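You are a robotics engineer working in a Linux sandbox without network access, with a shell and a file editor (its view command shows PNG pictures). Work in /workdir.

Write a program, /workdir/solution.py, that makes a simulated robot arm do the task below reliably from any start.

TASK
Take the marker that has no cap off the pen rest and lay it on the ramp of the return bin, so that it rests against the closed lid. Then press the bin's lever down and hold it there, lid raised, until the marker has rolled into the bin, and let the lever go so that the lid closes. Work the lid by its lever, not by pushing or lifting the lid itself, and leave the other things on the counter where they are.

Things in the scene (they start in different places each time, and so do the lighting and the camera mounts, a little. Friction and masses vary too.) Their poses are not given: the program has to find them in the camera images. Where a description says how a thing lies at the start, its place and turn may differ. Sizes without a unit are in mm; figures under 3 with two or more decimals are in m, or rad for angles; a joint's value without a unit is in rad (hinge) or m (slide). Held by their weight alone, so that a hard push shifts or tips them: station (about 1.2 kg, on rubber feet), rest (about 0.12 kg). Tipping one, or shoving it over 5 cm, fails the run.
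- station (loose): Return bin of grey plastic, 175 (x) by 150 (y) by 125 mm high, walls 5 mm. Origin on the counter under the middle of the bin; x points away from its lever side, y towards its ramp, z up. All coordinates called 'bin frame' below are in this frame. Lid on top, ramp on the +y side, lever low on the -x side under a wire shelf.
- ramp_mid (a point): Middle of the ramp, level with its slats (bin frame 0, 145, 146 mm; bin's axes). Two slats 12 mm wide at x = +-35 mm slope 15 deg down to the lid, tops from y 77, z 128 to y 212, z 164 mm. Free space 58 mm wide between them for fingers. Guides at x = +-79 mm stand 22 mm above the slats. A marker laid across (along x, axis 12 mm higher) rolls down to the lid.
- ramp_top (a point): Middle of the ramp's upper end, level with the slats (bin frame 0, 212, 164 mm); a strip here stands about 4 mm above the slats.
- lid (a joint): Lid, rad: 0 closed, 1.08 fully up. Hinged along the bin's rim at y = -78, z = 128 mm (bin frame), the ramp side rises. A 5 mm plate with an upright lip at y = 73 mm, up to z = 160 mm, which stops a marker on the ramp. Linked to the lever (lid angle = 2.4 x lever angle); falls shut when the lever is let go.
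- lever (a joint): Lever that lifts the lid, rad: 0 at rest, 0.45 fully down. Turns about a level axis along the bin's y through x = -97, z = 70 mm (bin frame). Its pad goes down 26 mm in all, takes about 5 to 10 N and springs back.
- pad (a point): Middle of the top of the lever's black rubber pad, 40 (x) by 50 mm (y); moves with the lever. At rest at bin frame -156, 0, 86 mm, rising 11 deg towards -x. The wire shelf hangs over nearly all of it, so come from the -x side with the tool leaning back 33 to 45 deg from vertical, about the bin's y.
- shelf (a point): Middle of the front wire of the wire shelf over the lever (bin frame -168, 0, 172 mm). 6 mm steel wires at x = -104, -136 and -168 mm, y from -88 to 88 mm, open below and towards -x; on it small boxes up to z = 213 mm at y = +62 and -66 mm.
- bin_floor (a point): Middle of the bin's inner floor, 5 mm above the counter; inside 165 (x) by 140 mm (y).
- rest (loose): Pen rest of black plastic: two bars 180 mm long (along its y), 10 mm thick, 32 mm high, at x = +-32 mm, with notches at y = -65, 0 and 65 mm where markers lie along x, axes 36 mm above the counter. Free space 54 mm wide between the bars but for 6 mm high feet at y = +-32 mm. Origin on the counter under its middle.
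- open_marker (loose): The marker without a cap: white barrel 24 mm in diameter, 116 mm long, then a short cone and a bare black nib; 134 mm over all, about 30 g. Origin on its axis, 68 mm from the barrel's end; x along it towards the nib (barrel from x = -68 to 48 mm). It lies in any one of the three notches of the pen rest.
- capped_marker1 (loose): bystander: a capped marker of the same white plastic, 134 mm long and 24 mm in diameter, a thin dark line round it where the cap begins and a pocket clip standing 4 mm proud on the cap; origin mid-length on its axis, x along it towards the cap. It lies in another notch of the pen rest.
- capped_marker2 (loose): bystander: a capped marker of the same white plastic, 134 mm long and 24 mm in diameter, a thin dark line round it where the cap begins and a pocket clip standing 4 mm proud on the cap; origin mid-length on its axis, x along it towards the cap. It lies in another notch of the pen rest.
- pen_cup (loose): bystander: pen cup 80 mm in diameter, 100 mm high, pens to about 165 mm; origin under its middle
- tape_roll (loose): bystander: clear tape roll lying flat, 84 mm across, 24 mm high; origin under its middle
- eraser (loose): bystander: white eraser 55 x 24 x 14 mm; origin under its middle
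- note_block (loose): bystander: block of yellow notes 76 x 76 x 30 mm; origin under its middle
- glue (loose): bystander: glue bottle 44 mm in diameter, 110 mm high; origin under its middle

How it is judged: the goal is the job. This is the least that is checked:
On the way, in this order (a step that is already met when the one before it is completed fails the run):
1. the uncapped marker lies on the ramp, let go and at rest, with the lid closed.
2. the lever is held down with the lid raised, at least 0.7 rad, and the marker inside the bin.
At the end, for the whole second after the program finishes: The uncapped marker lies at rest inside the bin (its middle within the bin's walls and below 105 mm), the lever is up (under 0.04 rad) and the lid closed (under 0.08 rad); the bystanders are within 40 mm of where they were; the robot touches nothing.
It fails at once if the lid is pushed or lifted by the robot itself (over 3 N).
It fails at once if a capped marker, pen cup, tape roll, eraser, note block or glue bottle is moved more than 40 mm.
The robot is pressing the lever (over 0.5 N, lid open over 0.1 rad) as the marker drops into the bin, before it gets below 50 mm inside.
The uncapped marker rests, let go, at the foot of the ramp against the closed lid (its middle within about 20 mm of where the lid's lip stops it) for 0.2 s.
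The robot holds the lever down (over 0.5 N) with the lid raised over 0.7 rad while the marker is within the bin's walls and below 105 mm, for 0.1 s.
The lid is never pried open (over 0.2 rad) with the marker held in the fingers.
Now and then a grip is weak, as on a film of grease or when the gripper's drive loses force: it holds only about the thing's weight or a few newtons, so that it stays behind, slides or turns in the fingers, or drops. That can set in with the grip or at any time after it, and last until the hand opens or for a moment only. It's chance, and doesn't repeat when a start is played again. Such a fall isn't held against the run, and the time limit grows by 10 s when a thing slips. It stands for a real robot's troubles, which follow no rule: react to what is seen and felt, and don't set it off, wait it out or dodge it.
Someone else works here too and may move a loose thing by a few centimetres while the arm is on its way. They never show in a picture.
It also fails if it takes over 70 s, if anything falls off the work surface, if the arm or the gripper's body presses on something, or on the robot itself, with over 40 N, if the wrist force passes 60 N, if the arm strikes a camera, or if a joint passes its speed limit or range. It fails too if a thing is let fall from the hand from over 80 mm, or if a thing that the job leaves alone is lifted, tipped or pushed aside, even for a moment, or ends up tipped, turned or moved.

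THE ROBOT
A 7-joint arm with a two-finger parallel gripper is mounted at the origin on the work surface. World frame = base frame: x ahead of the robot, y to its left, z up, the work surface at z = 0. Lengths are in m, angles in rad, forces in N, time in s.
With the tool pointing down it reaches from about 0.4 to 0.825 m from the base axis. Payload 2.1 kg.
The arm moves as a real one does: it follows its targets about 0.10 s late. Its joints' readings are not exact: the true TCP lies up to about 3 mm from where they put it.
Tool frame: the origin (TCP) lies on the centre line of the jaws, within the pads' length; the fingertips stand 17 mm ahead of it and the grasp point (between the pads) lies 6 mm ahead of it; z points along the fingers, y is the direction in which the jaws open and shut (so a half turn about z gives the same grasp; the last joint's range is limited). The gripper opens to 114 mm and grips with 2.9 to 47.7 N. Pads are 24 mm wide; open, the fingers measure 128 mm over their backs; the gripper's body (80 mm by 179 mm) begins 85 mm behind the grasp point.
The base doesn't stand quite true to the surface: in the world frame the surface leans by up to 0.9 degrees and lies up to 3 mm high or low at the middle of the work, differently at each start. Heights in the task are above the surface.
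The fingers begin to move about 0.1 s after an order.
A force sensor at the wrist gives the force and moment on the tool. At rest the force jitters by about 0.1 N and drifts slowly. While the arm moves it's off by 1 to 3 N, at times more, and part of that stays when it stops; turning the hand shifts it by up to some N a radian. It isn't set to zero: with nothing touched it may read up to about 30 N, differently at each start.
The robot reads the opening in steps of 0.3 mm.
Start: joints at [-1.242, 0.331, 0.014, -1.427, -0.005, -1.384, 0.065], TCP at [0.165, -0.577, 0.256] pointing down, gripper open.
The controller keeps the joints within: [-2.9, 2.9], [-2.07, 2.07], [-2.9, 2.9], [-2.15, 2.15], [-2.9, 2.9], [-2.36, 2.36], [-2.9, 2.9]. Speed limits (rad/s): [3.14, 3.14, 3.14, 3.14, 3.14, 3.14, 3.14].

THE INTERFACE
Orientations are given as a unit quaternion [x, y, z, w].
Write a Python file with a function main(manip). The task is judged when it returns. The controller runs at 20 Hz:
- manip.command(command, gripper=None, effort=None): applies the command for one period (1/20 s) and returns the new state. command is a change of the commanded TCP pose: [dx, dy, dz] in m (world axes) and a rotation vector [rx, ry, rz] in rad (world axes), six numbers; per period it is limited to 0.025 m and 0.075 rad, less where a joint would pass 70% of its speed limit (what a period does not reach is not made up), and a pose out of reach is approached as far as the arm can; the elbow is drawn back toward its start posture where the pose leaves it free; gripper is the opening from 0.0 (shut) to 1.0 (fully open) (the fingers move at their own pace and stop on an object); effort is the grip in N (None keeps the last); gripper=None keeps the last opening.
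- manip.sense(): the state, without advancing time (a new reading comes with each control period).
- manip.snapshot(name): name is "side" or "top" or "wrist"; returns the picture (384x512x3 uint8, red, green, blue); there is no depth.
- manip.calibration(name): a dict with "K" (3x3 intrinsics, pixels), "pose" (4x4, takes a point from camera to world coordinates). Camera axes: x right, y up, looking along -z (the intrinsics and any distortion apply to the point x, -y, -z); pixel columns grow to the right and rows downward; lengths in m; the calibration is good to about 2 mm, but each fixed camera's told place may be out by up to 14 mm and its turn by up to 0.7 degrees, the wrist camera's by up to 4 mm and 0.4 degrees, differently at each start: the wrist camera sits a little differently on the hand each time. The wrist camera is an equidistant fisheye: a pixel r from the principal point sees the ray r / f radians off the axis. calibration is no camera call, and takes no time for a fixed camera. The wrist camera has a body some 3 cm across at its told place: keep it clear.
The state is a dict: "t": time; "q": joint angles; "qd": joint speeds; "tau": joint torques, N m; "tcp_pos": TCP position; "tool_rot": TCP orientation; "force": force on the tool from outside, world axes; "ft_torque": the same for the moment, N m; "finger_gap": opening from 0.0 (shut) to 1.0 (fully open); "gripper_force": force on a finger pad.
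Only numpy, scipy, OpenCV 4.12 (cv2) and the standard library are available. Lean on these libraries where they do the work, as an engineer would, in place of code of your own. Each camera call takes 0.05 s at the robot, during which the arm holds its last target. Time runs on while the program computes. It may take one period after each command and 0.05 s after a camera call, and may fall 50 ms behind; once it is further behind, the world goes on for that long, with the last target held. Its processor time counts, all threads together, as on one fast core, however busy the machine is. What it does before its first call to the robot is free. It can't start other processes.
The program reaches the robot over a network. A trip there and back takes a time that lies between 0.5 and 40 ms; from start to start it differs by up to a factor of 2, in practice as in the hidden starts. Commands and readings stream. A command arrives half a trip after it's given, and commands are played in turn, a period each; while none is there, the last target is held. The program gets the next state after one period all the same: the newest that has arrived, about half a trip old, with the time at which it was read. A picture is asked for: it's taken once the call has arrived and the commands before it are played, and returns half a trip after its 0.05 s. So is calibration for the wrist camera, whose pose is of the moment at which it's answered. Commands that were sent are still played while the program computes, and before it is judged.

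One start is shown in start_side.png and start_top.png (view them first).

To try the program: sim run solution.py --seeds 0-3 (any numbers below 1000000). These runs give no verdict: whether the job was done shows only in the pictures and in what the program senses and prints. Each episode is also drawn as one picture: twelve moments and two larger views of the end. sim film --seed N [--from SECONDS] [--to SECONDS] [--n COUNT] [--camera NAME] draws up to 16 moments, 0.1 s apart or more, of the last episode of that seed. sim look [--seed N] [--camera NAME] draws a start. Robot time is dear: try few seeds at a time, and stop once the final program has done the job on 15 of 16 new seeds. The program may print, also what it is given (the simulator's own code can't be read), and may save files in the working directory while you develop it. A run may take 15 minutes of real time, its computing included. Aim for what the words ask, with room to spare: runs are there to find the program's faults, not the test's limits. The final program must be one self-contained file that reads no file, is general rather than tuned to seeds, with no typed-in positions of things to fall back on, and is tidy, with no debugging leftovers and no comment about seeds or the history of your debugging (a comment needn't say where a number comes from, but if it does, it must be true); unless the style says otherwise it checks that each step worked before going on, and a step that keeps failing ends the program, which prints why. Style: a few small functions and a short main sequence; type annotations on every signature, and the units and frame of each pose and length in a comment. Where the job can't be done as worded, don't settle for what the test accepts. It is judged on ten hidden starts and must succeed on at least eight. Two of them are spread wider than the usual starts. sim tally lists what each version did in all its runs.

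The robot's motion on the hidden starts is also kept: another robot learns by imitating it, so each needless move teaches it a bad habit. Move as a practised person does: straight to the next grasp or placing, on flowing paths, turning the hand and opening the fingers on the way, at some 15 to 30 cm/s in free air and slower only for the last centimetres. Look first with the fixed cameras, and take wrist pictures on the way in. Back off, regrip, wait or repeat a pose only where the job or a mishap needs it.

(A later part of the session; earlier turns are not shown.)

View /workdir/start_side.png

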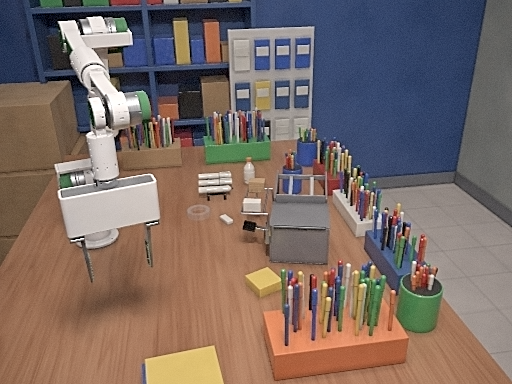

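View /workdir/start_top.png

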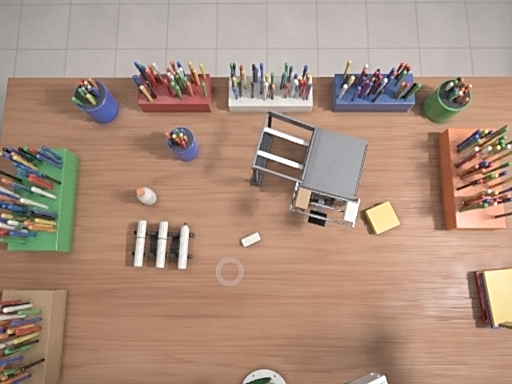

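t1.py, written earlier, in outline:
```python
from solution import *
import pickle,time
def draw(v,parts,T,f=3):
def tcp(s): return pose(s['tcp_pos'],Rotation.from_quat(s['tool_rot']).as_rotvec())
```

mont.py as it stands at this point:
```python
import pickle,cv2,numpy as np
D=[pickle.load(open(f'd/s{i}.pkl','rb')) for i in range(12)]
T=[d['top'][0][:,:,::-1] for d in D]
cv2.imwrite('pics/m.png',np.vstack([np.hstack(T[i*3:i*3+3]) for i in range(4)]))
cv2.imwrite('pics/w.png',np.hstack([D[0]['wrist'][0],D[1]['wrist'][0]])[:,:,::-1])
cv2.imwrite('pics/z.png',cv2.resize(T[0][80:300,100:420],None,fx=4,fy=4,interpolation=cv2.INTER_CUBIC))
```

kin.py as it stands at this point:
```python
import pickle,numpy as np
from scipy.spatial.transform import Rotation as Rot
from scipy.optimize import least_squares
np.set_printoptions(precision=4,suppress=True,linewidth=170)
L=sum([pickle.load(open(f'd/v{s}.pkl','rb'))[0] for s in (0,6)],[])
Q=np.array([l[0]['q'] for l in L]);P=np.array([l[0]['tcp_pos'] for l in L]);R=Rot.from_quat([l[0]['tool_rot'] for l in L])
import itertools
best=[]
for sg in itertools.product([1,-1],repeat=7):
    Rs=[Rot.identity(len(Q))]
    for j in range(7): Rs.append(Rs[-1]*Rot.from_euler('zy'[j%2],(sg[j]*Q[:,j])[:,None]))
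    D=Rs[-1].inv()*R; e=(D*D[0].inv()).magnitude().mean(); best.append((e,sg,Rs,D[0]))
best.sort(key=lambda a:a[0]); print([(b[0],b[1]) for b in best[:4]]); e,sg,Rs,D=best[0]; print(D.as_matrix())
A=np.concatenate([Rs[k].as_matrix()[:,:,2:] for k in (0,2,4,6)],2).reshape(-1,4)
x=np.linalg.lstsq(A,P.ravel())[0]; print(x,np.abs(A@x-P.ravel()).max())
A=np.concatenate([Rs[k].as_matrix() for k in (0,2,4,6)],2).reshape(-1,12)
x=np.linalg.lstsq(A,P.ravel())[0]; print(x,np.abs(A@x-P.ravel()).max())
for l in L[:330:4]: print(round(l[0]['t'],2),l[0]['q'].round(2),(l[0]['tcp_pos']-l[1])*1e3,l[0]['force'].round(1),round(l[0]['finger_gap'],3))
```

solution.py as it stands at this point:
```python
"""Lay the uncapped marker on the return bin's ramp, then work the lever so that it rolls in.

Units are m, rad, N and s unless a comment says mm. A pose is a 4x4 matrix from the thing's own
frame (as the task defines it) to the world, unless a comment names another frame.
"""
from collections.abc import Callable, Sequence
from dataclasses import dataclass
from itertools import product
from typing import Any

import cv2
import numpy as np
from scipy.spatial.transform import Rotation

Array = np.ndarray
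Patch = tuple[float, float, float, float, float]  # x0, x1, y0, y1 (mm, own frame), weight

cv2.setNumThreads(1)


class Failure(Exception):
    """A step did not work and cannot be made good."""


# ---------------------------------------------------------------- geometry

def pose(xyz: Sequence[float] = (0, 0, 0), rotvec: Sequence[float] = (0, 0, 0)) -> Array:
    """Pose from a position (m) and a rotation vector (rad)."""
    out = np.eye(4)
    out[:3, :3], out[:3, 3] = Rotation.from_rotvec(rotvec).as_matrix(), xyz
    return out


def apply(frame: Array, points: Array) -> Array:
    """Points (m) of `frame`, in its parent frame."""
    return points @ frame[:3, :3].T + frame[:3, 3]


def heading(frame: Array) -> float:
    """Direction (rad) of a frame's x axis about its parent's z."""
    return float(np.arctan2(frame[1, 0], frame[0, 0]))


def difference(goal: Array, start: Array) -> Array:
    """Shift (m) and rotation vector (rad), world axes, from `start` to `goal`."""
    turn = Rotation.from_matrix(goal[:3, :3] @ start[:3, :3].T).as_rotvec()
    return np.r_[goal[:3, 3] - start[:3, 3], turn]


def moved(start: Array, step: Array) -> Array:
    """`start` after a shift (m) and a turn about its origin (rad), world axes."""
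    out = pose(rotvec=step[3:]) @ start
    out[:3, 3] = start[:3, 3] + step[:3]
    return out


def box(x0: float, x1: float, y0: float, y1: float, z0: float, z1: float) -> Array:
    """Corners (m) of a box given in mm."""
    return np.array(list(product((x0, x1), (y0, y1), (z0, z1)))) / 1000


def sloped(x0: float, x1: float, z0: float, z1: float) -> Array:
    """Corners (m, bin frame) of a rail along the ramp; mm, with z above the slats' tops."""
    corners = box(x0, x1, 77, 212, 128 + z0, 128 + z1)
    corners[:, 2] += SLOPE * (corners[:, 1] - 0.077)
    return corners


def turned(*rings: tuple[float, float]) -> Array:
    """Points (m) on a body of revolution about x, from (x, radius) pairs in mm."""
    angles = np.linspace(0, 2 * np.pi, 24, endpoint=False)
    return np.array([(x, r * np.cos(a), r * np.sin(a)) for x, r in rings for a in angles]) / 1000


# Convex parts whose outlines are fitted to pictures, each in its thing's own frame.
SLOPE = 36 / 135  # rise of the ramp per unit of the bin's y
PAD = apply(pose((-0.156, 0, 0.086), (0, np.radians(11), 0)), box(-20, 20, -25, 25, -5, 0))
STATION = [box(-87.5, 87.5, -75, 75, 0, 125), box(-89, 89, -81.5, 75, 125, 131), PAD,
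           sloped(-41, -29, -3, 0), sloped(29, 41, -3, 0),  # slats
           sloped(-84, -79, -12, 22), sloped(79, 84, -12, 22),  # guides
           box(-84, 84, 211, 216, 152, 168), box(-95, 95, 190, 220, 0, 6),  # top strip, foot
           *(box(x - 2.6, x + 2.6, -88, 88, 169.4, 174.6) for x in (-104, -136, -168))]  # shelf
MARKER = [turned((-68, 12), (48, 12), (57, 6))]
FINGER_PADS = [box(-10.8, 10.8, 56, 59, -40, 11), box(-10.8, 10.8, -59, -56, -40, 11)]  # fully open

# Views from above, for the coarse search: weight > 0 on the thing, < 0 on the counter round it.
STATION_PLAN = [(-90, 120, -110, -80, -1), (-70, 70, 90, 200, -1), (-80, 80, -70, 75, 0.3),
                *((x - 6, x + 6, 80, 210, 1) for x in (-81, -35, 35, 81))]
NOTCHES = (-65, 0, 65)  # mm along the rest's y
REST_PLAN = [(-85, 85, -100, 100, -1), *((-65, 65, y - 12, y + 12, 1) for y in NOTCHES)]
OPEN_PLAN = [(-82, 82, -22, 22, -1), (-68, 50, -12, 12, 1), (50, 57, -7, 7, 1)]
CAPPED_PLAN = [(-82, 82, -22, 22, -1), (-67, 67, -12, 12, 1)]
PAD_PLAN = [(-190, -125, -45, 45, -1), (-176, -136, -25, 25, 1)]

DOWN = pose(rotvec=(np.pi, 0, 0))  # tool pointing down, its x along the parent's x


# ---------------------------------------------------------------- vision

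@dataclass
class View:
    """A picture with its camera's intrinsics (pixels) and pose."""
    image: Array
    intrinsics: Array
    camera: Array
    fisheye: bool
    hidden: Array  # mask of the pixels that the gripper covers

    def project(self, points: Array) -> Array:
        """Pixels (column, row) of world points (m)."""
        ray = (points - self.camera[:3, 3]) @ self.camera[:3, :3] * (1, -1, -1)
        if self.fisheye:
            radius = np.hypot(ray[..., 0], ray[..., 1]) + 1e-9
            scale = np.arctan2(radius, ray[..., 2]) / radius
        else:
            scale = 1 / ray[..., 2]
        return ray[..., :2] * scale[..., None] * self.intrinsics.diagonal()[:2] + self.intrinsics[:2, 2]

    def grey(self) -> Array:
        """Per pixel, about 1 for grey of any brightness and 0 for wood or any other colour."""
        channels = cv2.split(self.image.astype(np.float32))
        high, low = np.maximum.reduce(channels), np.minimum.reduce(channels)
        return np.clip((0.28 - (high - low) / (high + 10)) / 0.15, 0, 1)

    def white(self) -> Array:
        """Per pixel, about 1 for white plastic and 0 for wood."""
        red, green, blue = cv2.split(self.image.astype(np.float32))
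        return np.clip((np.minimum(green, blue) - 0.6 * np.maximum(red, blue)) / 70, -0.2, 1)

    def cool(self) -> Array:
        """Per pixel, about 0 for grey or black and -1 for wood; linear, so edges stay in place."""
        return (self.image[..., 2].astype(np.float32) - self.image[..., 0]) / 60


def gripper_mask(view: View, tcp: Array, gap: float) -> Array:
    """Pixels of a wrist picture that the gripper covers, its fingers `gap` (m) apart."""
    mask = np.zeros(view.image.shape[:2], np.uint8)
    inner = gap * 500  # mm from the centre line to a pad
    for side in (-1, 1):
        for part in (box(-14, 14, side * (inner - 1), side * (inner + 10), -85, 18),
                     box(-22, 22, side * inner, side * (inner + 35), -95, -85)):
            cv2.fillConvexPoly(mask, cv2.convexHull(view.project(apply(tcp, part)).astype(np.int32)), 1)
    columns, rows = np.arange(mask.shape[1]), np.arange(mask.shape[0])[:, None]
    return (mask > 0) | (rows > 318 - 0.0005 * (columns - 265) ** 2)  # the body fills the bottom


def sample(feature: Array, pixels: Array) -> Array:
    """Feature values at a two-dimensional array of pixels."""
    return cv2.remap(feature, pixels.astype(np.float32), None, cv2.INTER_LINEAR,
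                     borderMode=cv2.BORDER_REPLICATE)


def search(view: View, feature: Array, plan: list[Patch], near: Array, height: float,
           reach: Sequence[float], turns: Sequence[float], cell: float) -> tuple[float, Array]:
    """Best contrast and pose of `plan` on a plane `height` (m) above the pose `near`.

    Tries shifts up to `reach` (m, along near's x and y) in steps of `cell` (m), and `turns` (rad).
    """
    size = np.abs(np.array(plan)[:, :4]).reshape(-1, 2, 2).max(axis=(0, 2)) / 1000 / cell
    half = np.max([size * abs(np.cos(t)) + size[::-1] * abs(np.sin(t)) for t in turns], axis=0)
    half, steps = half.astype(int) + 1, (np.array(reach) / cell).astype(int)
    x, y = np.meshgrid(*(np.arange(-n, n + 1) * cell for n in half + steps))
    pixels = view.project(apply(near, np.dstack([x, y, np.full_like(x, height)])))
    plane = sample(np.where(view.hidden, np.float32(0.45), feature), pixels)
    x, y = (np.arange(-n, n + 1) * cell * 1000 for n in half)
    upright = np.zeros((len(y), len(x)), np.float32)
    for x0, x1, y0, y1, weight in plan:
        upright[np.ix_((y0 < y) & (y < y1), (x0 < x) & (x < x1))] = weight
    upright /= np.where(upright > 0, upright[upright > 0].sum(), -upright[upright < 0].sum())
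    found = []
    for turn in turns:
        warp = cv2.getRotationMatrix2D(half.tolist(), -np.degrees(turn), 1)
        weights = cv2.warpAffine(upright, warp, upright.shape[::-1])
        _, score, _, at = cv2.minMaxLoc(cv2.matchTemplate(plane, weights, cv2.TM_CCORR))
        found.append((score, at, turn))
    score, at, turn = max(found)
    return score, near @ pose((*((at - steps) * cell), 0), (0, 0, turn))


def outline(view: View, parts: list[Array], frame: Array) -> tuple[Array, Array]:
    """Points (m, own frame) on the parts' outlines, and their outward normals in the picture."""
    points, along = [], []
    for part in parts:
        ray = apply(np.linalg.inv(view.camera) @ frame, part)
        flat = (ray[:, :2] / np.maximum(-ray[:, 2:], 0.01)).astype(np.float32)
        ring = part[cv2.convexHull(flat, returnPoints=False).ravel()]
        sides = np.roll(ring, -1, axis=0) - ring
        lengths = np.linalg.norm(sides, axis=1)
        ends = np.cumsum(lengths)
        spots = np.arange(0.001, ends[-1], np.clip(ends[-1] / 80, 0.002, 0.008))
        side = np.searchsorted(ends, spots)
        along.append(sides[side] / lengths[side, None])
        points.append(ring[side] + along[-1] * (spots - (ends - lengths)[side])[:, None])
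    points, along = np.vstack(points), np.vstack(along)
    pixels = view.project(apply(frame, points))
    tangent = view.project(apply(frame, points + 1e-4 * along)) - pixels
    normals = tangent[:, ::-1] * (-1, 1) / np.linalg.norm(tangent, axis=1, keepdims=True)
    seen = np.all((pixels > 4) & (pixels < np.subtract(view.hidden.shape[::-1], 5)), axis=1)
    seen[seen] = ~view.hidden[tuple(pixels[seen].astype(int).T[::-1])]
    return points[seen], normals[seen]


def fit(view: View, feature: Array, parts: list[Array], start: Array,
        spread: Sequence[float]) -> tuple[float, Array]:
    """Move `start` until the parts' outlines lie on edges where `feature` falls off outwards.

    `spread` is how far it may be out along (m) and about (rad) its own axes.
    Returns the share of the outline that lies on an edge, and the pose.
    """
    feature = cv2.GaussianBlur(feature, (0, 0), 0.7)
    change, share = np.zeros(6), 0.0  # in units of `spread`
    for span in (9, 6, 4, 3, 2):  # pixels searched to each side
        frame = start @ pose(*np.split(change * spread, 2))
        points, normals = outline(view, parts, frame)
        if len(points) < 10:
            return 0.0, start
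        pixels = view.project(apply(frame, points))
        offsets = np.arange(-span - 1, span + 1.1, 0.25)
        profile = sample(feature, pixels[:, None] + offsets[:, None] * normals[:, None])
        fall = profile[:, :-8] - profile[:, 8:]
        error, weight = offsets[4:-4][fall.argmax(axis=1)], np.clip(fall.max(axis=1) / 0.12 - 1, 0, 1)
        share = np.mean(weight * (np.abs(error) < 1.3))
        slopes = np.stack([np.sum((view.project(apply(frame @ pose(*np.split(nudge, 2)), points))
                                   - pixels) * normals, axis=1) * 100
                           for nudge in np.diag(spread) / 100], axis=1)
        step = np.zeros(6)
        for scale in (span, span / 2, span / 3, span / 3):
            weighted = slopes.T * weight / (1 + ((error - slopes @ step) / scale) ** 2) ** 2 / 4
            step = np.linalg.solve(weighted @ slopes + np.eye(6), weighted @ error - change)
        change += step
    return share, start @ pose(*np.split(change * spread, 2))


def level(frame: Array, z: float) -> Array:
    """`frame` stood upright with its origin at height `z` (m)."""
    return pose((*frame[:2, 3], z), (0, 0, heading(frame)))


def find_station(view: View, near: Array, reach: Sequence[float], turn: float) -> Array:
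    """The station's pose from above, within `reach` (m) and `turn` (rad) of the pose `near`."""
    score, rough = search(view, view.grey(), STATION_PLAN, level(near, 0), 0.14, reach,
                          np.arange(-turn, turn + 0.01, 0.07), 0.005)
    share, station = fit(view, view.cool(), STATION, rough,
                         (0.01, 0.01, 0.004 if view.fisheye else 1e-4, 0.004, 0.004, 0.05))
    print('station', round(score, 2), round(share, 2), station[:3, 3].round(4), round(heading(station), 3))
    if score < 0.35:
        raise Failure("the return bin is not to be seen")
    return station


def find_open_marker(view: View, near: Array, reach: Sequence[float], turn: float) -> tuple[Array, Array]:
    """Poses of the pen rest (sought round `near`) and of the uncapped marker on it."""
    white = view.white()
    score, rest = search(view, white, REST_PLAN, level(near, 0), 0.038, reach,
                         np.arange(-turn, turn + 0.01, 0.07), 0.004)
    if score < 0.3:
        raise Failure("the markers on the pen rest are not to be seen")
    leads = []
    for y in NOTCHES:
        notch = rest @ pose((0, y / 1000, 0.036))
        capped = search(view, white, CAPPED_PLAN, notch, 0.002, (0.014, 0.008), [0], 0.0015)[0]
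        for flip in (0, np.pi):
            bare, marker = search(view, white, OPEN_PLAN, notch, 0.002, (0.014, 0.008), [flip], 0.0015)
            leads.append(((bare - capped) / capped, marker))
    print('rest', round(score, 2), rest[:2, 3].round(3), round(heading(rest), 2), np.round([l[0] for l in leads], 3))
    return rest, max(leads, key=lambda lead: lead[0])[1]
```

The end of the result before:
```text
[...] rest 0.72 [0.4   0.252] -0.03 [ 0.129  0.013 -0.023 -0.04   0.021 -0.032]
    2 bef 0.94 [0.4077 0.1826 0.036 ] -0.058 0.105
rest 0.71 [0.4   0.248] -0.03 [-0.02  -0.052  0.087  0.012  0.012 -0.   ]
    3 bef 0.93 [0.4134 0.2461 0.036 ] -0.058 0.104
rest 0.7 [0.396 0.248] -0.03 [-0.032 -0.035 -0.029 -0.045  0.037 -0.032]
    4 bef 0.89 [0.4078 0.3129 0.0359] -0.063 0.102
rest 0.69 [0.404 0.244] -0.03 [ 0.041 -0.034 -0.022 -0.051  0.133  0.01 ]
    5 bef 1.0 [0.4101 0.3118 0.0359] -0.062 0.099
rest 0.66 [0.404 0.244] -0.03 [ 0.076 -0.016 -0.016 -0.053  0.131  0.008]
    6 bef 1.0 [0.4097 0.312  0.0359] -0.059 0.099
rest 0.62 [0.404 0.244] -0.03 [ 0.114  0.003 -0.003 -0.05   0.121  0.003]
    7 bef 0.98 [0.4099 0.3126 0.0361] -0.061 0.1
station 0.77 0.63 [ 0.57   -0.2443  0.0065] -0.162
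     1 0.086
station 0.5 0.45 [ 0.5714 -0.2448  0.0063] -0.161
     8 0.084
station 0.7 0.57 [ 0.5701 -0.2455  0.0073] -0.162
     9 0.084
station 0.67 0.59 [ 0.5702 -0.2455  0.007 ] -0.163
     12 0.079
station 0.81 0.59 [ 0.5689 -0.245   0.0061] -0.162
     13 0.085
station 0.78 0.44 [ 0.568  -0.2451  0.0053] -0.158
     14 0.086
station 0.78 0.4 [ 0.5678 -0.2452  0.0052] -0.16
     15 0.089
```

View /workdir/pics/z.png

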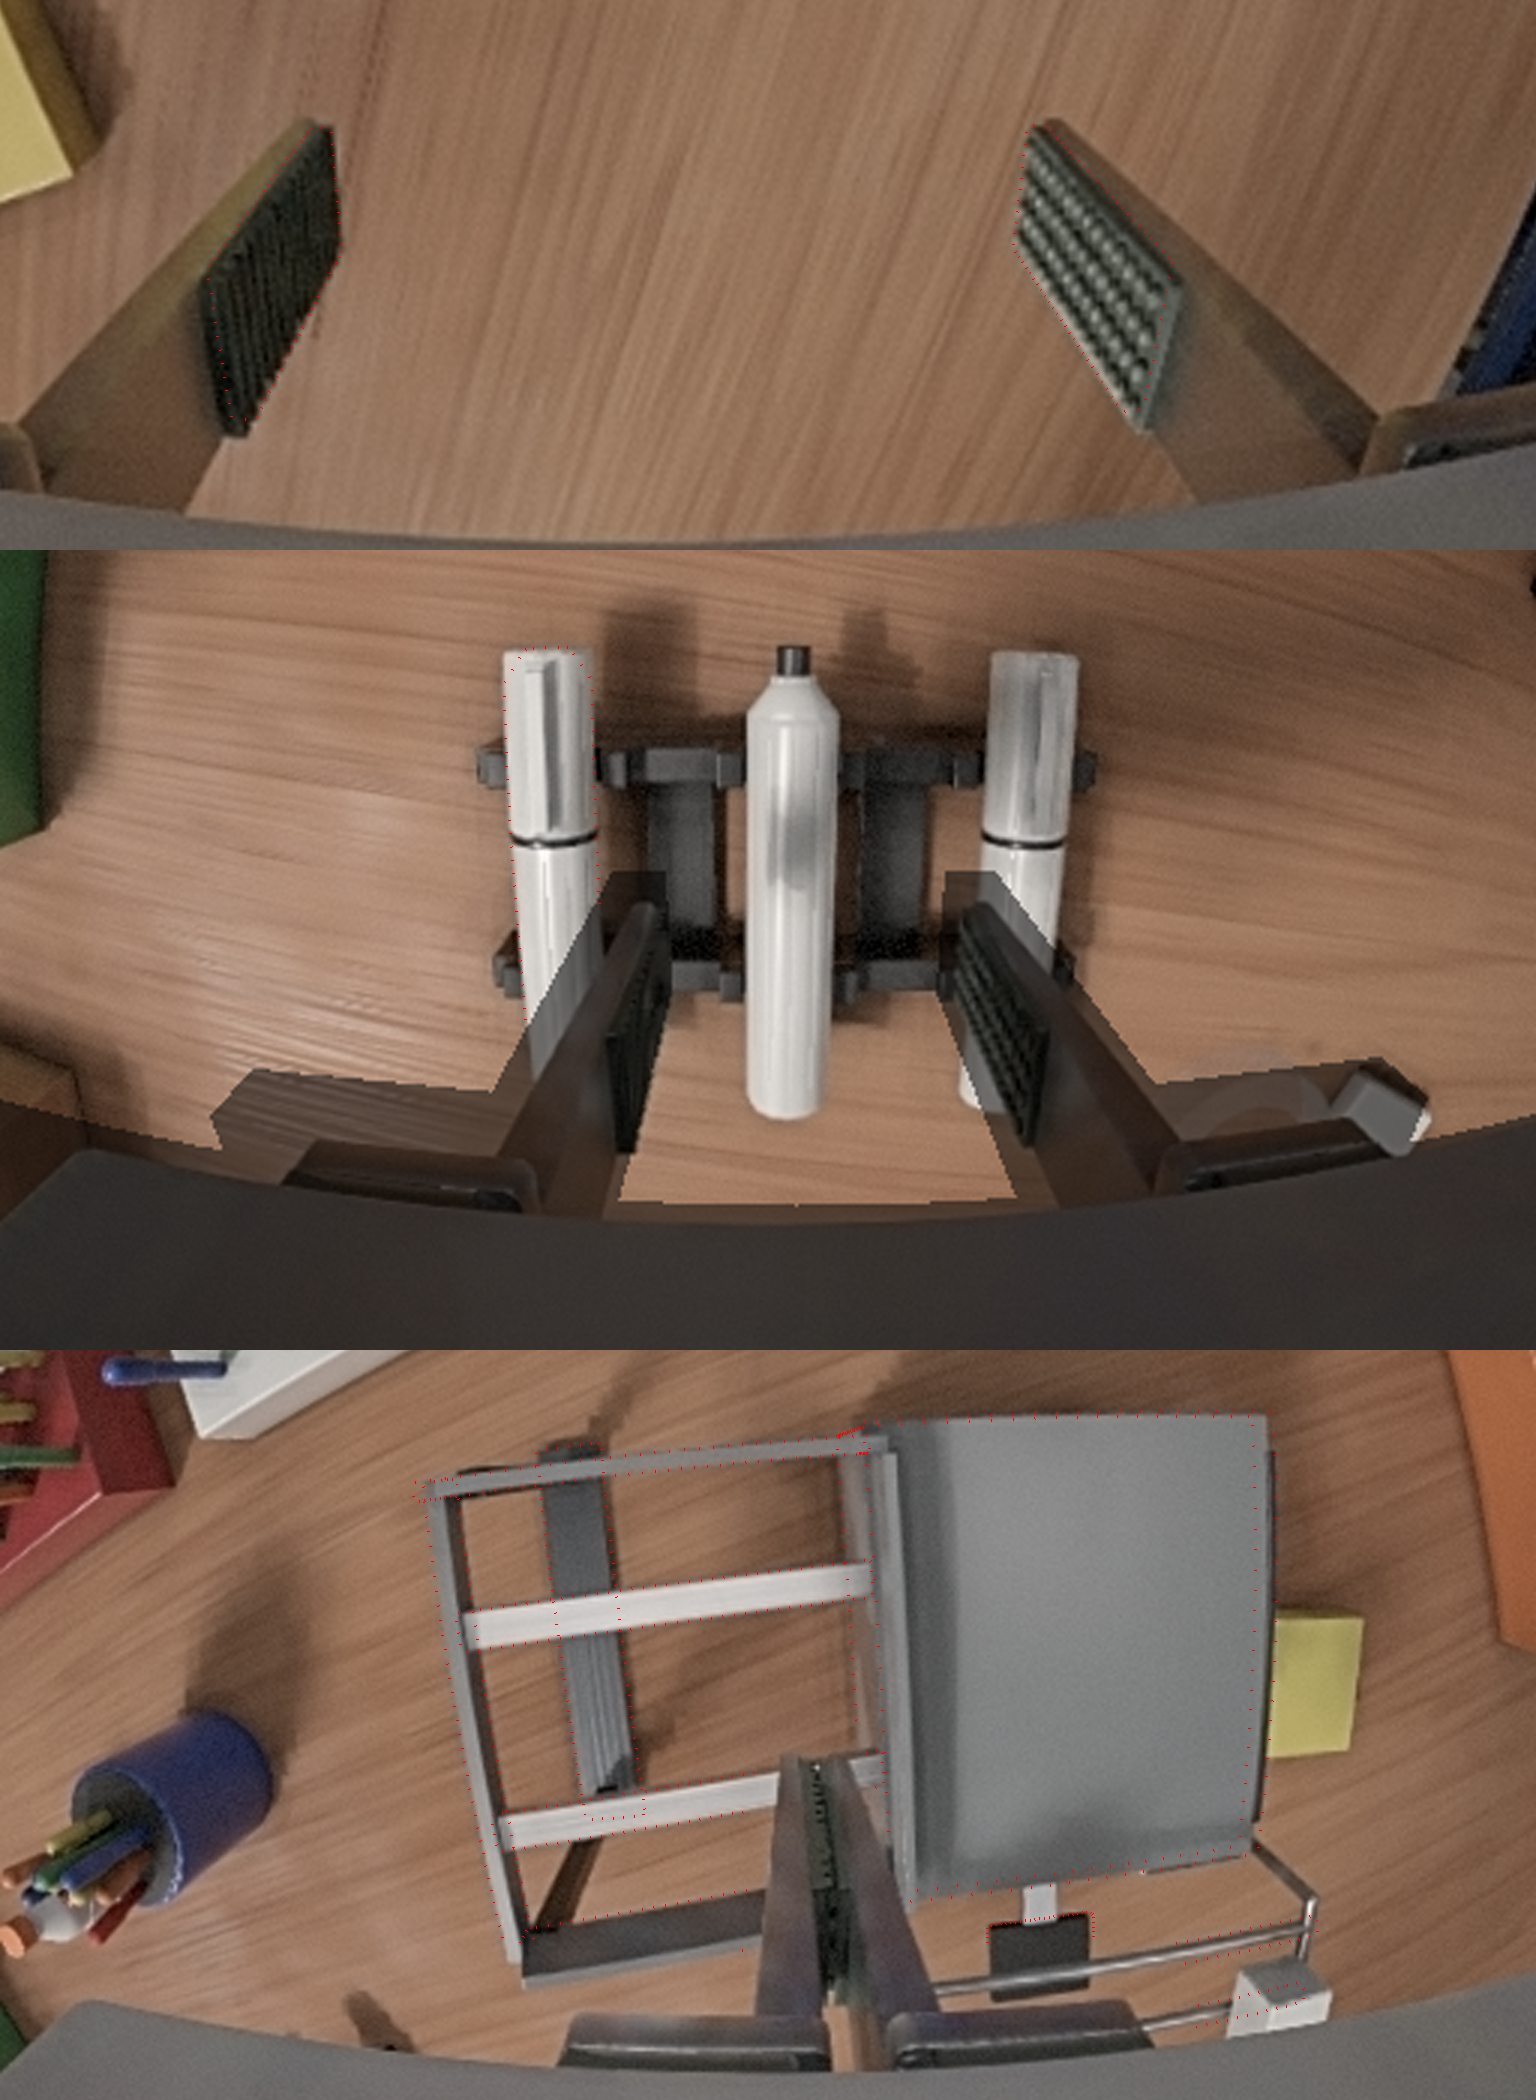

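```bash
cd /workdir; python3 - <<'E'
s=open('solution.py').read()
s=s.replace("box(-10.8, 10.8, 56, 59, -40, 11), box(-10.8, 10.8, -59, -56, -40, 11)","box(-10.8, 10.8, 56, 59, -45, 11), box(-10.8, 10.8, -59, -56, -45, 11)")
s=s.replace("MARKER = [turned((-68, 12), (48, 12), (57, 6))]","MARKER = [turned((-68, 12), (48, 12), (58, 6)), turned((58, 4), (66, 4))]")
s=s.replace("box(-22, 22, side * inner, side * (inner + 35), -95, -85)","box(-16, 16, side * inner, side * (inner + 32), -95, -88)").replace("side * (inner + 10), -85, 18)","side * (inner + 10), -88, 15)")
s=s.replace('''OPEN_PLAN = [(-82, 82, -22, 22, -1), (-68, 50, -12, 12, 1), (50, 57, -7, 7, 1)]
CAPPED_PLAN = [(-82, 82, -22, 22, -1), (-67, 67, -12, 12, 1)]
''','''BARREL_PLAN = [(-78, 78, -22, 22, -1), (-61, 61, -12, 12, 1)]  # its middle is the marker's x = -7
''')
s=s.replace('''        channels = cv2.split(self.image.astype(np.float32))
        high, low = np.maximum.reduce(channels), np.minimum.reduce(channels)
''','''        red, green, blue = cv2.split(self.image)
        high = cv2.max(cv2.max(red, green), blue).astype(np.float32)
        low = cv2.min(cv2.min(red, green), blue)
''')
s=s.replace('''        red, green, blue = cv2.split(self.image.astype(np.float32))
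        return np.clip((np.minimum(green, blue) - 0.6 * np.maximum(red, blue)) / 70, -0.2, 1)''','''        red, green, blue = cv2.split(self.image)
        return np.clip((cv2.min(green, blue) - np.float32(0.6) * cv2.max(red, blue)) / 70, -0.2, 1)''')
s=s[:s.index('def find_open_marker')]+'''def find_rest(view: View, near: Array, reach: Sequence[float], turn: float) -> Array:
    """The pen rest's pose, by its three markers, within `reach` (m) and `turn` (rad) of `near`."""
    score, rest = search(view, view.white(), REST_PLAN, near, 0.038, reach,
                         np.arange(-turn, turn + 0.01, 0.07), 0.004)
    print('rest', round(score, 2), rest[:2, 3].round(3), round(heading(rest), 2))
    if score < 0.3:
        raise Failure("the markers on the pen rest are not to be seen")
    return rest


def cap_line(view: View, marker: Array) -> float:
    """Depth (0 to 1) of the darkest thin line across the barrel of a marker at this pose."""
    x, y = np.meshgrid(np.arange(-0.04, 0.04, 0.001), np.linspace(-0.005, 0.005, 7))
    pixels = view.project(apply(marker, np.dstack([x, y, np.full_like(x, 0.011)])))
    shade = sample(view.image[..., 2].astype(np.float32), pixels).mean(axis=0, keepdims=True)
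    closed = cv2.morphologyEx(shade, cv2.MORPH_CLOSE, np.ones((1, 11), np.uint8))
    seen = sample(view.hidden.astype(np.float32), pixels).max(axis=0) == 0
    return float(np.max((closed - shade) * seen) / (closed.max() + 1))


def notches(rest: Array) -> list[Array]:
    """Poses of the three markers on the pen rest."""
    return [rest @ pose((0, y / 1000, 0.036)) for y in NOTCHES]


def find_marker(view: View, white: Array, near: Array, reach: Sequence[float],
                turns: Sequence[float]) -> tuple[float, Array]:
    """Share of its outline seen, and pose, of the uncapped marker about the pose `near`."""
    _, barrel = search(view, white, BARREL_PLAN, near, 0.002, reach, turns, 0.003)
    return max((fit(view, white, MARKER, barrel @ pose(rotvec=(0, 0, flip)) @ pose((0.007, 0, 0)),
                    (0.006, 0.006, 0.005, 1e-5, 0.02, 0.06)) for flip in (0, np.pi)),
               key=lambda result: result[0])


# ---------------------------------------------------------------- the arm

PERIOD = 0.05  # s
LAG = 0.09  # s by which the arm trails its target
OPENING = 0.114  # m between the fingers when fully open
LEVER_ARM = np.array([1, 1, 1, 0.27, 0.27, 0.27])  # m of path that 1 m or 1 rad counts for
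ACCELERATION = 0.9  # m/s^2
FAST, SLOW = 0.3, 0.06  # m/s


class Arm:
    """Moves the TCP towards goals on acceleration-limited paths, and takes pictures."""

    def __init__(self, manip: Any) -> None:
        self.manip = manip
        self.lenses = {name: manip.calibration(name) for name in ("top", "wrist")}
        self.state = manip.sense()
        self.target = self.tcp
        self.velocity = np.zeros(6)  # of the target, scaled by LEVER_ARM
        self.sent = [(self.state["t"], np.zeros(6))]  # time and step of the latest commands
        self.grip: tuple[float, float | None] = (1.0, None)  # opening (0 to 1), effort (N)
        self.mount = np.linalg.inv(self.tcp) @ self.lenses["wrist"]["pose"]  # camera in the tool frame

    @property
    def tcp(self) -> Array:
        """The tool's pose as the joints tell it."""
        return pose(self.state["tcp_pos"], Rotation.from_quat(self.state["tool_rot"]).as_rotvec())

    @property
    def gap(self) -> float:
        """Opening (m) of the fingers."""
        return self.state["finger_gap"] * OPENING

    def fingers(self, gap: float, effort: float = 25.0) -> None:
        """From the next command on, send the fingers to `gap` (m), gripping with `effort` (N)."""
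        self.grip = (gap / OPENING, effort)

    def advance(self, velocity: Array) -> None:
        """One period, changing speed towards `velocity` (m/s, scaled by LEVER_ARM)."""
        change = velocity - self.velocity
        self.velocity += change * min(1, ACCELERATION * PERIOD / (np.linalg.norm(change) + 1e-9))
        step = self.velocity * PERIOD / LEVER_ARM
        self.state = self.manip.command(step, *self.grip)
        self.sent = [*self.sent[-5:], (self.state["t"], step)]
        # The controller drops what it cannot reach, so draw the target's estimate to the readings.
        pending = sum(s * np.clip((t + LAG - self.state["t"]) / PERIOD, 0, 1) for t, s in self.sent)
        self.target = moved(self.target, step)
        self.target = moved(self.target, 0.08 * difference(moved(self.tcp, pending), self.target))

    def go(self, goal: Array, speed: float = FAST, blend: float = 0.0007,
           stop: Callable[[], bool] = lambda: False) -> bool:
        """Head for the TCP pose `goal` until within `blend` (m) of it; False if `stop` fired first.

        With a wide `blend` the arm is still moving on return, and rounds the corner to the next goal.
        """
        way = np.linalg.norm(difference(goal, self.target) * LEVER_ARM)
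        deadline = self.state["t"] + 2.5 + 1.5 * way / speed
        while not stop():
            error = difference(goal, self.target) * LEVER_ARM
            way = np.linalg.norm(error)
            if way < blend:
                return True
            if self.state["t"] > deadline:
                raise Failure(f"the arm cannot reach {goal[:3, 3].round(3)}")
            self.advance(error / way * min(speed, np.sqrt(ACCELERATION * way), way / 0.11))
        return False

    def wait(self, seconds: float, until: Callable[[], bool] = lambda: False) -> None:
        """Stand still for `seconds`, or until the condition holds."""
        end = self.state["t"] + seconds
        while self.state["t"] < end and not until():
            self.advance(np.zeros(6))

    def guard(self, limit: float) -> Callable[[], bool]:
        """A test for the upward force on the tool having grown by `limit` (N) from now on."""
        start = self.state["force"][2]
        return lambda: self.state["force"][2] - start > limit

    def look(self, name: str) -> View:
        """A picture from the "top" or the "wrist" camera."""
        self.state = self.manip.sense()
        image, lens = self.manip.snapshot(name), self.lenses[name]
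        view = View(image, lens["K"], lens["pose"], name == "wrist", np.zeros(image.shape[:2], bool))
        if view.fisheye:
            view.camera = self.tcp @ self.mount
            view.hidden = gripper_mask(view, self.tcp, self.gap)
        return view

    def align_camera(self) -> None:
        """Correct the wrist camera's mount by where it sees the fully open fingers."""
        view = self.look("wrist")
        view.hidden[:] = False
        share, seen = fit(view, view.cool(), FINGER_PADS, self.tcp, (0.003, 0.003, 0.002, 1e-5, 1e-5, 0.003))
        print('fingers', round(share, 2), (np.linalg.inv(self.tcp) @ seen)[:3, 3].round(4))
        if share > 0.35:
            self.mount = np.linalg.inv(seen) @ view.camera


# ---------------------------------------------------------------- the job

APPROACH_GAP = 0.052  # m between the fingers on the way to the marker
CARRY_HEIGHT = 0.225  # m, TCP; clears the pens in the cup and the ramp's guides
GRIP_AT = -0.005  # m along the marker's x: about its centre of mass
RELEASE_Y, FOOT_Y = 0.114, 0.089  # m, bin's y: where the marker is let go, and where it stops


@dataclass
class Scene:
    """What is known of the things: poses, and per notch the evidence of a cap."""
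    station: Array
    rest: Array
    caps: Array
    first_view: View
    marker: Array


def raised(frame: Array, height: float) -> Array:
    """`frame` moved straight up by `height` (m)."""
    return pose((0, 0, height)) @ frame


def on_ramp(station: Array, y: float) -> Array:
    """Pose of a marker lying across the ramp at the bin's `y` (m)."""
    return station @ pose((0, y, 0.128 + SLOPE * (y - 0.077) + 0.0124))


def survey(arm: Arm) -> Scene:
    """Find the station, the pen rest and the uncapped marker with the top camera."""
    arm.align_camera()
    view = arm.look("top")
    station = find_station(view, pose((0.63, 0, 0)), (0.2, 0.45), 0.91)
    rest = find_rest(view, pose((0.5, 0.05, 0)), (0.25, 0.5), 1.54)
    caps = np.array([cap_line(view, notch) for notch in notches(rest)])
    print('caps', caps.round(2))
    return Scene(station, rest, caps, view, notches(rest)[caps.argmin()])


def grasp_pose(marker: Array) -> Array:
    """TCP pose that grips the marker from above, the wrist camera on the side away from the base."""
    flip = 0 if marker[:2, 0] @ marker[:2, 3] > 0 else np.pi
    lift = 0.002 if marker[2, 3] > 0.025 else 0.009  # the fingertips stay off the counter
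    return marker @ pose((GRIP_AT, 0, lift), (0, 0, flip)) @ DOWN


def sight_on_rest(arm: Arm, scene: Scene) -> None:
    """Update the pen rest and the uncapped marker on it from a wrist picture."""
    view = arm.look("wrist")
    scene.rest = find_rest(view, scene.rest, (0.06, 0.06), 0.28)
    scene.caps += [cap_line(view, notch) for notch in notches(scene.rest)]
    share, scene.marker = find_marker(view, view.white(), notches(scene.rest)[scene.caps.argmin()],
                                      (0.02, 0.01), [0])
    print('marker', arm.state['t'], round(share, 2), scene.marker[:3, 3].round(4), round(heading(scene.marker), 3), scene.caps.round(2))


def approach_rest(arm: Arm, scene: Scene) -> None:
    """Swing round the base to the pen rest, checking on the way in where the marker lies."""
    over = raised(grasp_pose(scene.marker), 0.12)
    via = moved(arm.target, difference(over, arm.target) / 2)
    via[:2, 3] *= max(1, 0.42 / np.linalg.norm(via[:2, 3]))  # the elbow cannot fold much further
    via[2, 3] = 0.26
    arm.fingers(APPROACH_GAP)
    arm.go(via, blend=0.15)
    arm.go(over, blend=0.09)
    sight_on_rest(arm, scene)


def pick(arm: Arm, scene: Scene, sight: Callable[[Arm, Scene], None]) -> bool:
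    """Come down on the marker, with a last look just above it, and grip it; True if it is held."""
    arm.fingers(APPROACH_GAP)
    for _ in range(4):
        aim = grasp_pose(scene.marker)
        arm.go(raised(aim, 0.075), blend=0.03)
        arm.go(raised(aim, 0.04), 0.15, blend=0.018)
        sight(arm, scene)
        if np.linalg.norm(difference(grasp_pose(scene.marker), aim) * LEVER_ARM) < 0.009:
            break
    else:
        raise Failure("the marker does not lie still")
    grasp = grasp_pose(scene.marker)
    blocked = arm.guard(7)
    arm.go(raised(grasp, 0.02), 0.12, blend=0.012, stop=blocked)
    if not arm.go(grasp, 0.09, stop=blocked):
        return False
    arm.fingers(0)
    arm.wait(1.0, lambda: arm.state["gripper_force"] > 15)
    print('grip', arm.state['t'], arm.gap, arm.state['gripper_force'])
    return holding(arm)


def holding(arm: Arm) -> bool:
    """Whether the fingers stand as far apart as the marker's barrel is thick."""
    return 0.019 < arm.gap < 0.029


def marker_in_hand(arm: Arm, view: View, expected: Array) -> tuple[float, Array]:
    """Share of its outline seen, and the held marker's pose in the tool frame."""
    share, marker = fit(view, view.white(), MARKER, arm.tcp @ expected, (0.008, 0.001, 0.004, 1e-5, 0.1, 0.01))
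    held = np.linalg.inv(arm.tcp) @ marker
    print('in hand', round(share, 2), held[:3, 3].round(4), held[:3, 0].round(3), expected[:3, 3].round(4))
    return share, held


def place(arm: Arm, scene: Scene) -> bool:
    """Carry the held marker to the ramp and let it go near the foot; False if it is lost."""
    def lost() -> bool:
        return not holding(arm)

    held = np.linalg.inv(arm.tcp) @ scene.marker

    def release_pose() -> Array:
        flip = 0 if held[0, 0] > 0 else np.pi
        return on_ramp(scene.station, RELEASE_Y) @ pose((0, 0, 0.0015), (0, 0, flip)) @ np.linalg.inv(held)

    def over_ramp() -> Array:
        return raised(release_pose(), CARRY_HEIGHT - release_pose()[2, 3])

    start = arm.target
    climb = moved(start, 0.25 * difference(over_ramp(), start))
    climb[2, 3] = CARRY_HEIGHT
    if not (arm.go(raised(start, 0.09), 0.2, 0.05, lost) and arm.go(climb, blend=0.05, stop=lost)
            and arm.go(over_ramp(), blend=0.03, stop=lost)):
        return False
    view = arm.look("wrist")
    scene.station = find_station(view, scene.station, (0.06, 0.06), 0.21)
    marker_in_hand(arm, view, held)
    if not arm.go(raised(release_pose(), 0.035), 0.2, 0.015, lost):
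        return False
    touched = arm.guard(5)
    arm.go(release_pose(), 0.08, stop=lambda: lost() or touched())
    print('release', arm.state['t'], touched())
    arm.fingers(0.04)
    arm.wait(0.6, lambda: arm.gap > 0.034)
    arm.go(raised(arm.target, 0.09), 0.2, blend=0.04)
    return True


def press_pose(station: Array, offset: Sequence[float]) -> Array:
    """TCP pose with the shut fingers' lower edge at `offset` (m, bin's axes) from its spot on the pad.

    The elbow cannot fold enough to lean the tool back towards the base, so the tool comes in
    under the shelf from the bin's -y side, nearly level, with the wrist camera on top.
    """
    spot = np.array([-0.160, -0.012, 0.0868])  # m, bin frame
    outward = np.arctan2(*apply(station, spot)[1::-1]) - heading(station)
    yaw = np.clip(outward + np.radians(72), np.radians(55), np.radians(82))
    tool = (pose(spot + offset, (0, 0, yaw)) @ pose(rotvec=(0, -np.radians(79), 0)) @ DOWN
            @ pose(rotvec=(0, 0, np.radians(7))))
    return station @ tool @ pose((0.012, 0, -0.014))


def work_lever(arm: Arm, scene: Scene) -> None:
    arm.fingers(0)
    outside = press_pose(scene.station, (-0.04, -0.11, 0.15))
    arm.go(raised(arm.target, 0.03), 0.25, blend=0.02)
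    arm.look("wrist")
    via = moved(arm.target, 0.25 * difference(outside, arm.target))
    via[2, 3] = 0.27
    arm.go(via, blend=0.06)
    arm.go(outside, blend=0.05)
    arm.go(press_pose(scene.station, (-0.03, -0.09, 0.02)), blend=0.04)
    arm.look("wrist")
    arm.go(press_pose(scene.station, (-0.015, -0.04, 0.012)), 0.15, blend=0.02)
    arm.look("wrist")
    arm.look("top")
    arm.go(press_pose(scene.station, (0, 0, 0.007)), 0.12, blend=0.004)
    print('press', arm.state['t'])
    arm.go(press_pose(scene.station, (0, 0, -0.024)), 0.03, stop=arm.guard(14))
    arm.wait(1)
    arm.look("wrist")
    arm.look("top")
    arm.go(press_pose(scene.station, (0, 0, 0.008)), SLOW, blend=0.003)
    arm.go(press_pose(scene.station, (-0.015, -0.045, 0.014)), 0.15)
    arm.look("top")


def main(manip: Any) -> None:
    arm = Arm(manip)
    try:
        scene = survey(arm)
        approach_rest(arm, scene)
        if not (pick(arm, scene, sight_on_rest) and place(arm, scene)):
            raise Failure("lost the marker")
        work_lever(arm, scene)
    except Failure as why:
        print(f"Stopped: {why}")
'''
open('solution.py','w').write(s)
E
cat > wrap.txt <<'E'


_main = main
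def main(manip):
    import pickle, time
    class P:
        L=[]; I=[]
        def command(s,*a,**k):
            r=manip.command(*a,**k); s.L.append((r,a)); return r
        def sense(s): return manip.sense()
        def calibration(s,n): return manip.calibration(n)
        def snapshot(s,n): return manip.snapshot(n)
    p=P(); _look=Arm.look
    def look(self,n):
        v=_look(self,n); p.I.append((n,v.image,v.intrinsics,v.camera,v.hidden.copy(),self.state)); return v
    Arm.look=look
    try: _main(p)
    finally: pickle.dump((p.L,p.I),open('d/r%d.pkl'%time.time_ns(),'wb'))
E
cat > go.sh <<'E'
cat solution.py ${EXTRA:-/dev/null} wrap.txt > dev.py
for s in "$@"; do sim run dev.py --seeds $s | grep -v '^1 run'; mv d/r[0-9]*.pkl d/R$s.pkl; done
E
cat > t2.py <<'E'
from t1 import *
for i in range(12):
    d=pickle.load(open(f'd/s{i}.pkl','rb')); im,c=d['top']; v=mk(im,c['K'],c['pose'],False)
    r=find_rest(v,pose((.5,.05,0)),(.25,.5),1.54); print('    ',np.round([cap_line(v,n) for n in notches(r)],2))
for s in (0,6):
    L,I,b,r=pickle.load(open(f'd/v{s}.pkl','rb')); r=pose((r[1],r[2],0),(0,0,r[3]))
    H=np.linalg.inv(tcp(I[5][3]))@I[5][2]['pose']
    for k in range(2,8):
        w=mk(I[k][1],I[k][2]['K'],tcp(I[k][3])@H,True,I[k][3]); t=time.time(); r=find_rest(w,r,(.06,.06),.28); c=np.round([cap_line(w,n) for n in notches(r)],2); t1=time.time()
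        sh,m=find_marker(w,w.white(),notches(r)[1 if s==0 else 2],(.02,.01),[0]); print('   ',c,round(sh,2),m[:3,3].round(4),round(heading(m),3),round(t1-t,3),round(time.time()-t1,3))
E
OMP_NUM_THREADS=1 python3 t2.py
```

```text
rest 0.76 [0.48  0.378] 0.0
     [0.18 0.01 0.25]
rest 0.72 [0.448 0.302] 0.14
     [0.16 0.01 0.15]
rest 0.74 [0.476 0.346] -0.21
     [0.03 0.13 0.16]
rest 0.61 [0.472 0.326] -0.14
     [0.02 0.19 0.19]
rest 0.73 [0.424 0.21 ] -0.14
     [0.15 0.18 0.02]
rest 0.59 [0.368 0.322] -0.21
     [0.16 0.18 0.02]
rest 0.74 [0.396 0.242] -0.07
     [0.16 0.15 0.02]
rest 0.69 [0.456 0.322] 0.21
     [0.01 0.24 0.27]
rest 0.74 [0.484 0.338] -0.07
     [0.26 0.15 0.01]
rest 0.64 [0.408 0.394] 0.21
     [0.08 0.03 0.14]
rest 0.71 [0.424 0.19 ] 0.21
     [0.01 0.19 0.18]
rest 0.77 [0.384 0.314] -0.21
     [0.2  0.01 0.18]
rest 0.6 [0.431 0.305] 0.17
    [0.46 0.06 0.34] 0.53 [0.4335 0.3026 0.0349] 0.166 0.073 0.037
rest 0.69 [0.435 0.302] 0.17
    [0.48 0.02 0.48] 0.84 [0.4271 0.2984 0.0367] -2.982 0.051 0.033
rest 0.71 [0.432 0.297] 0.17
    [0.46 0.01 0.47] 0.78 [0.4358 0.2985 0.0378] 0.159 0.051 0.034
rest 0.69 [0.436 0.298] 0.17
    [0.45 0.01 0.47] 0.79 [0.4364 0.2978 0.0378] 0.16 0.051 0.033
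rest 0.64 [0.436 0.298] 0.17
    [0.54 0.   0.47] 0.79 [0.4362 0.2976 0.0384] 0.16 0.05 0.034
rest 0.58 [0.436 0.298] 0.17
    [0.51 0.03 0.52] 0.76 [0.436  0.2972 0.0389] 0.16 0.05 0.035
rest 0.73 [0.396 0.252] -0.03
    [0.55 0.61 0.02] 0.68 [0.4042 0.3168 0.0359] -0.063 0.051 0.036
rest 0.71 [0.4   0.248] -0.03
    [0.52 0.56 0.01] 0.79 [0.4076 0.3138 0.0362] -0.067 0.051 0.035
rest 0.71 [0.396 0.248] -0.03
    [0.53 0.49 0.01] 0.76 [0.4072 0.313  0.0358] -0.062 0.052 0.035
rest 0.69 [0.404 0.244] -0.03
    [0.66 0.6  0.01] 0.85 [0.3965 0.3127 0.036 ] 3.081 0.053 0.034
rest 0.66 [0.404 0.244] -0.03
    [0.63 0.61 0.01] 0.84 [0.3962 0.3128 0.036 ] 3.082 0.053 0.031
rest 0.62 [0.404 0.244] -0.03
    [0.63 0.69 0.01] 0.83 [0.3953 0.3135 0.0362] 3.079 0.051 0.035
```

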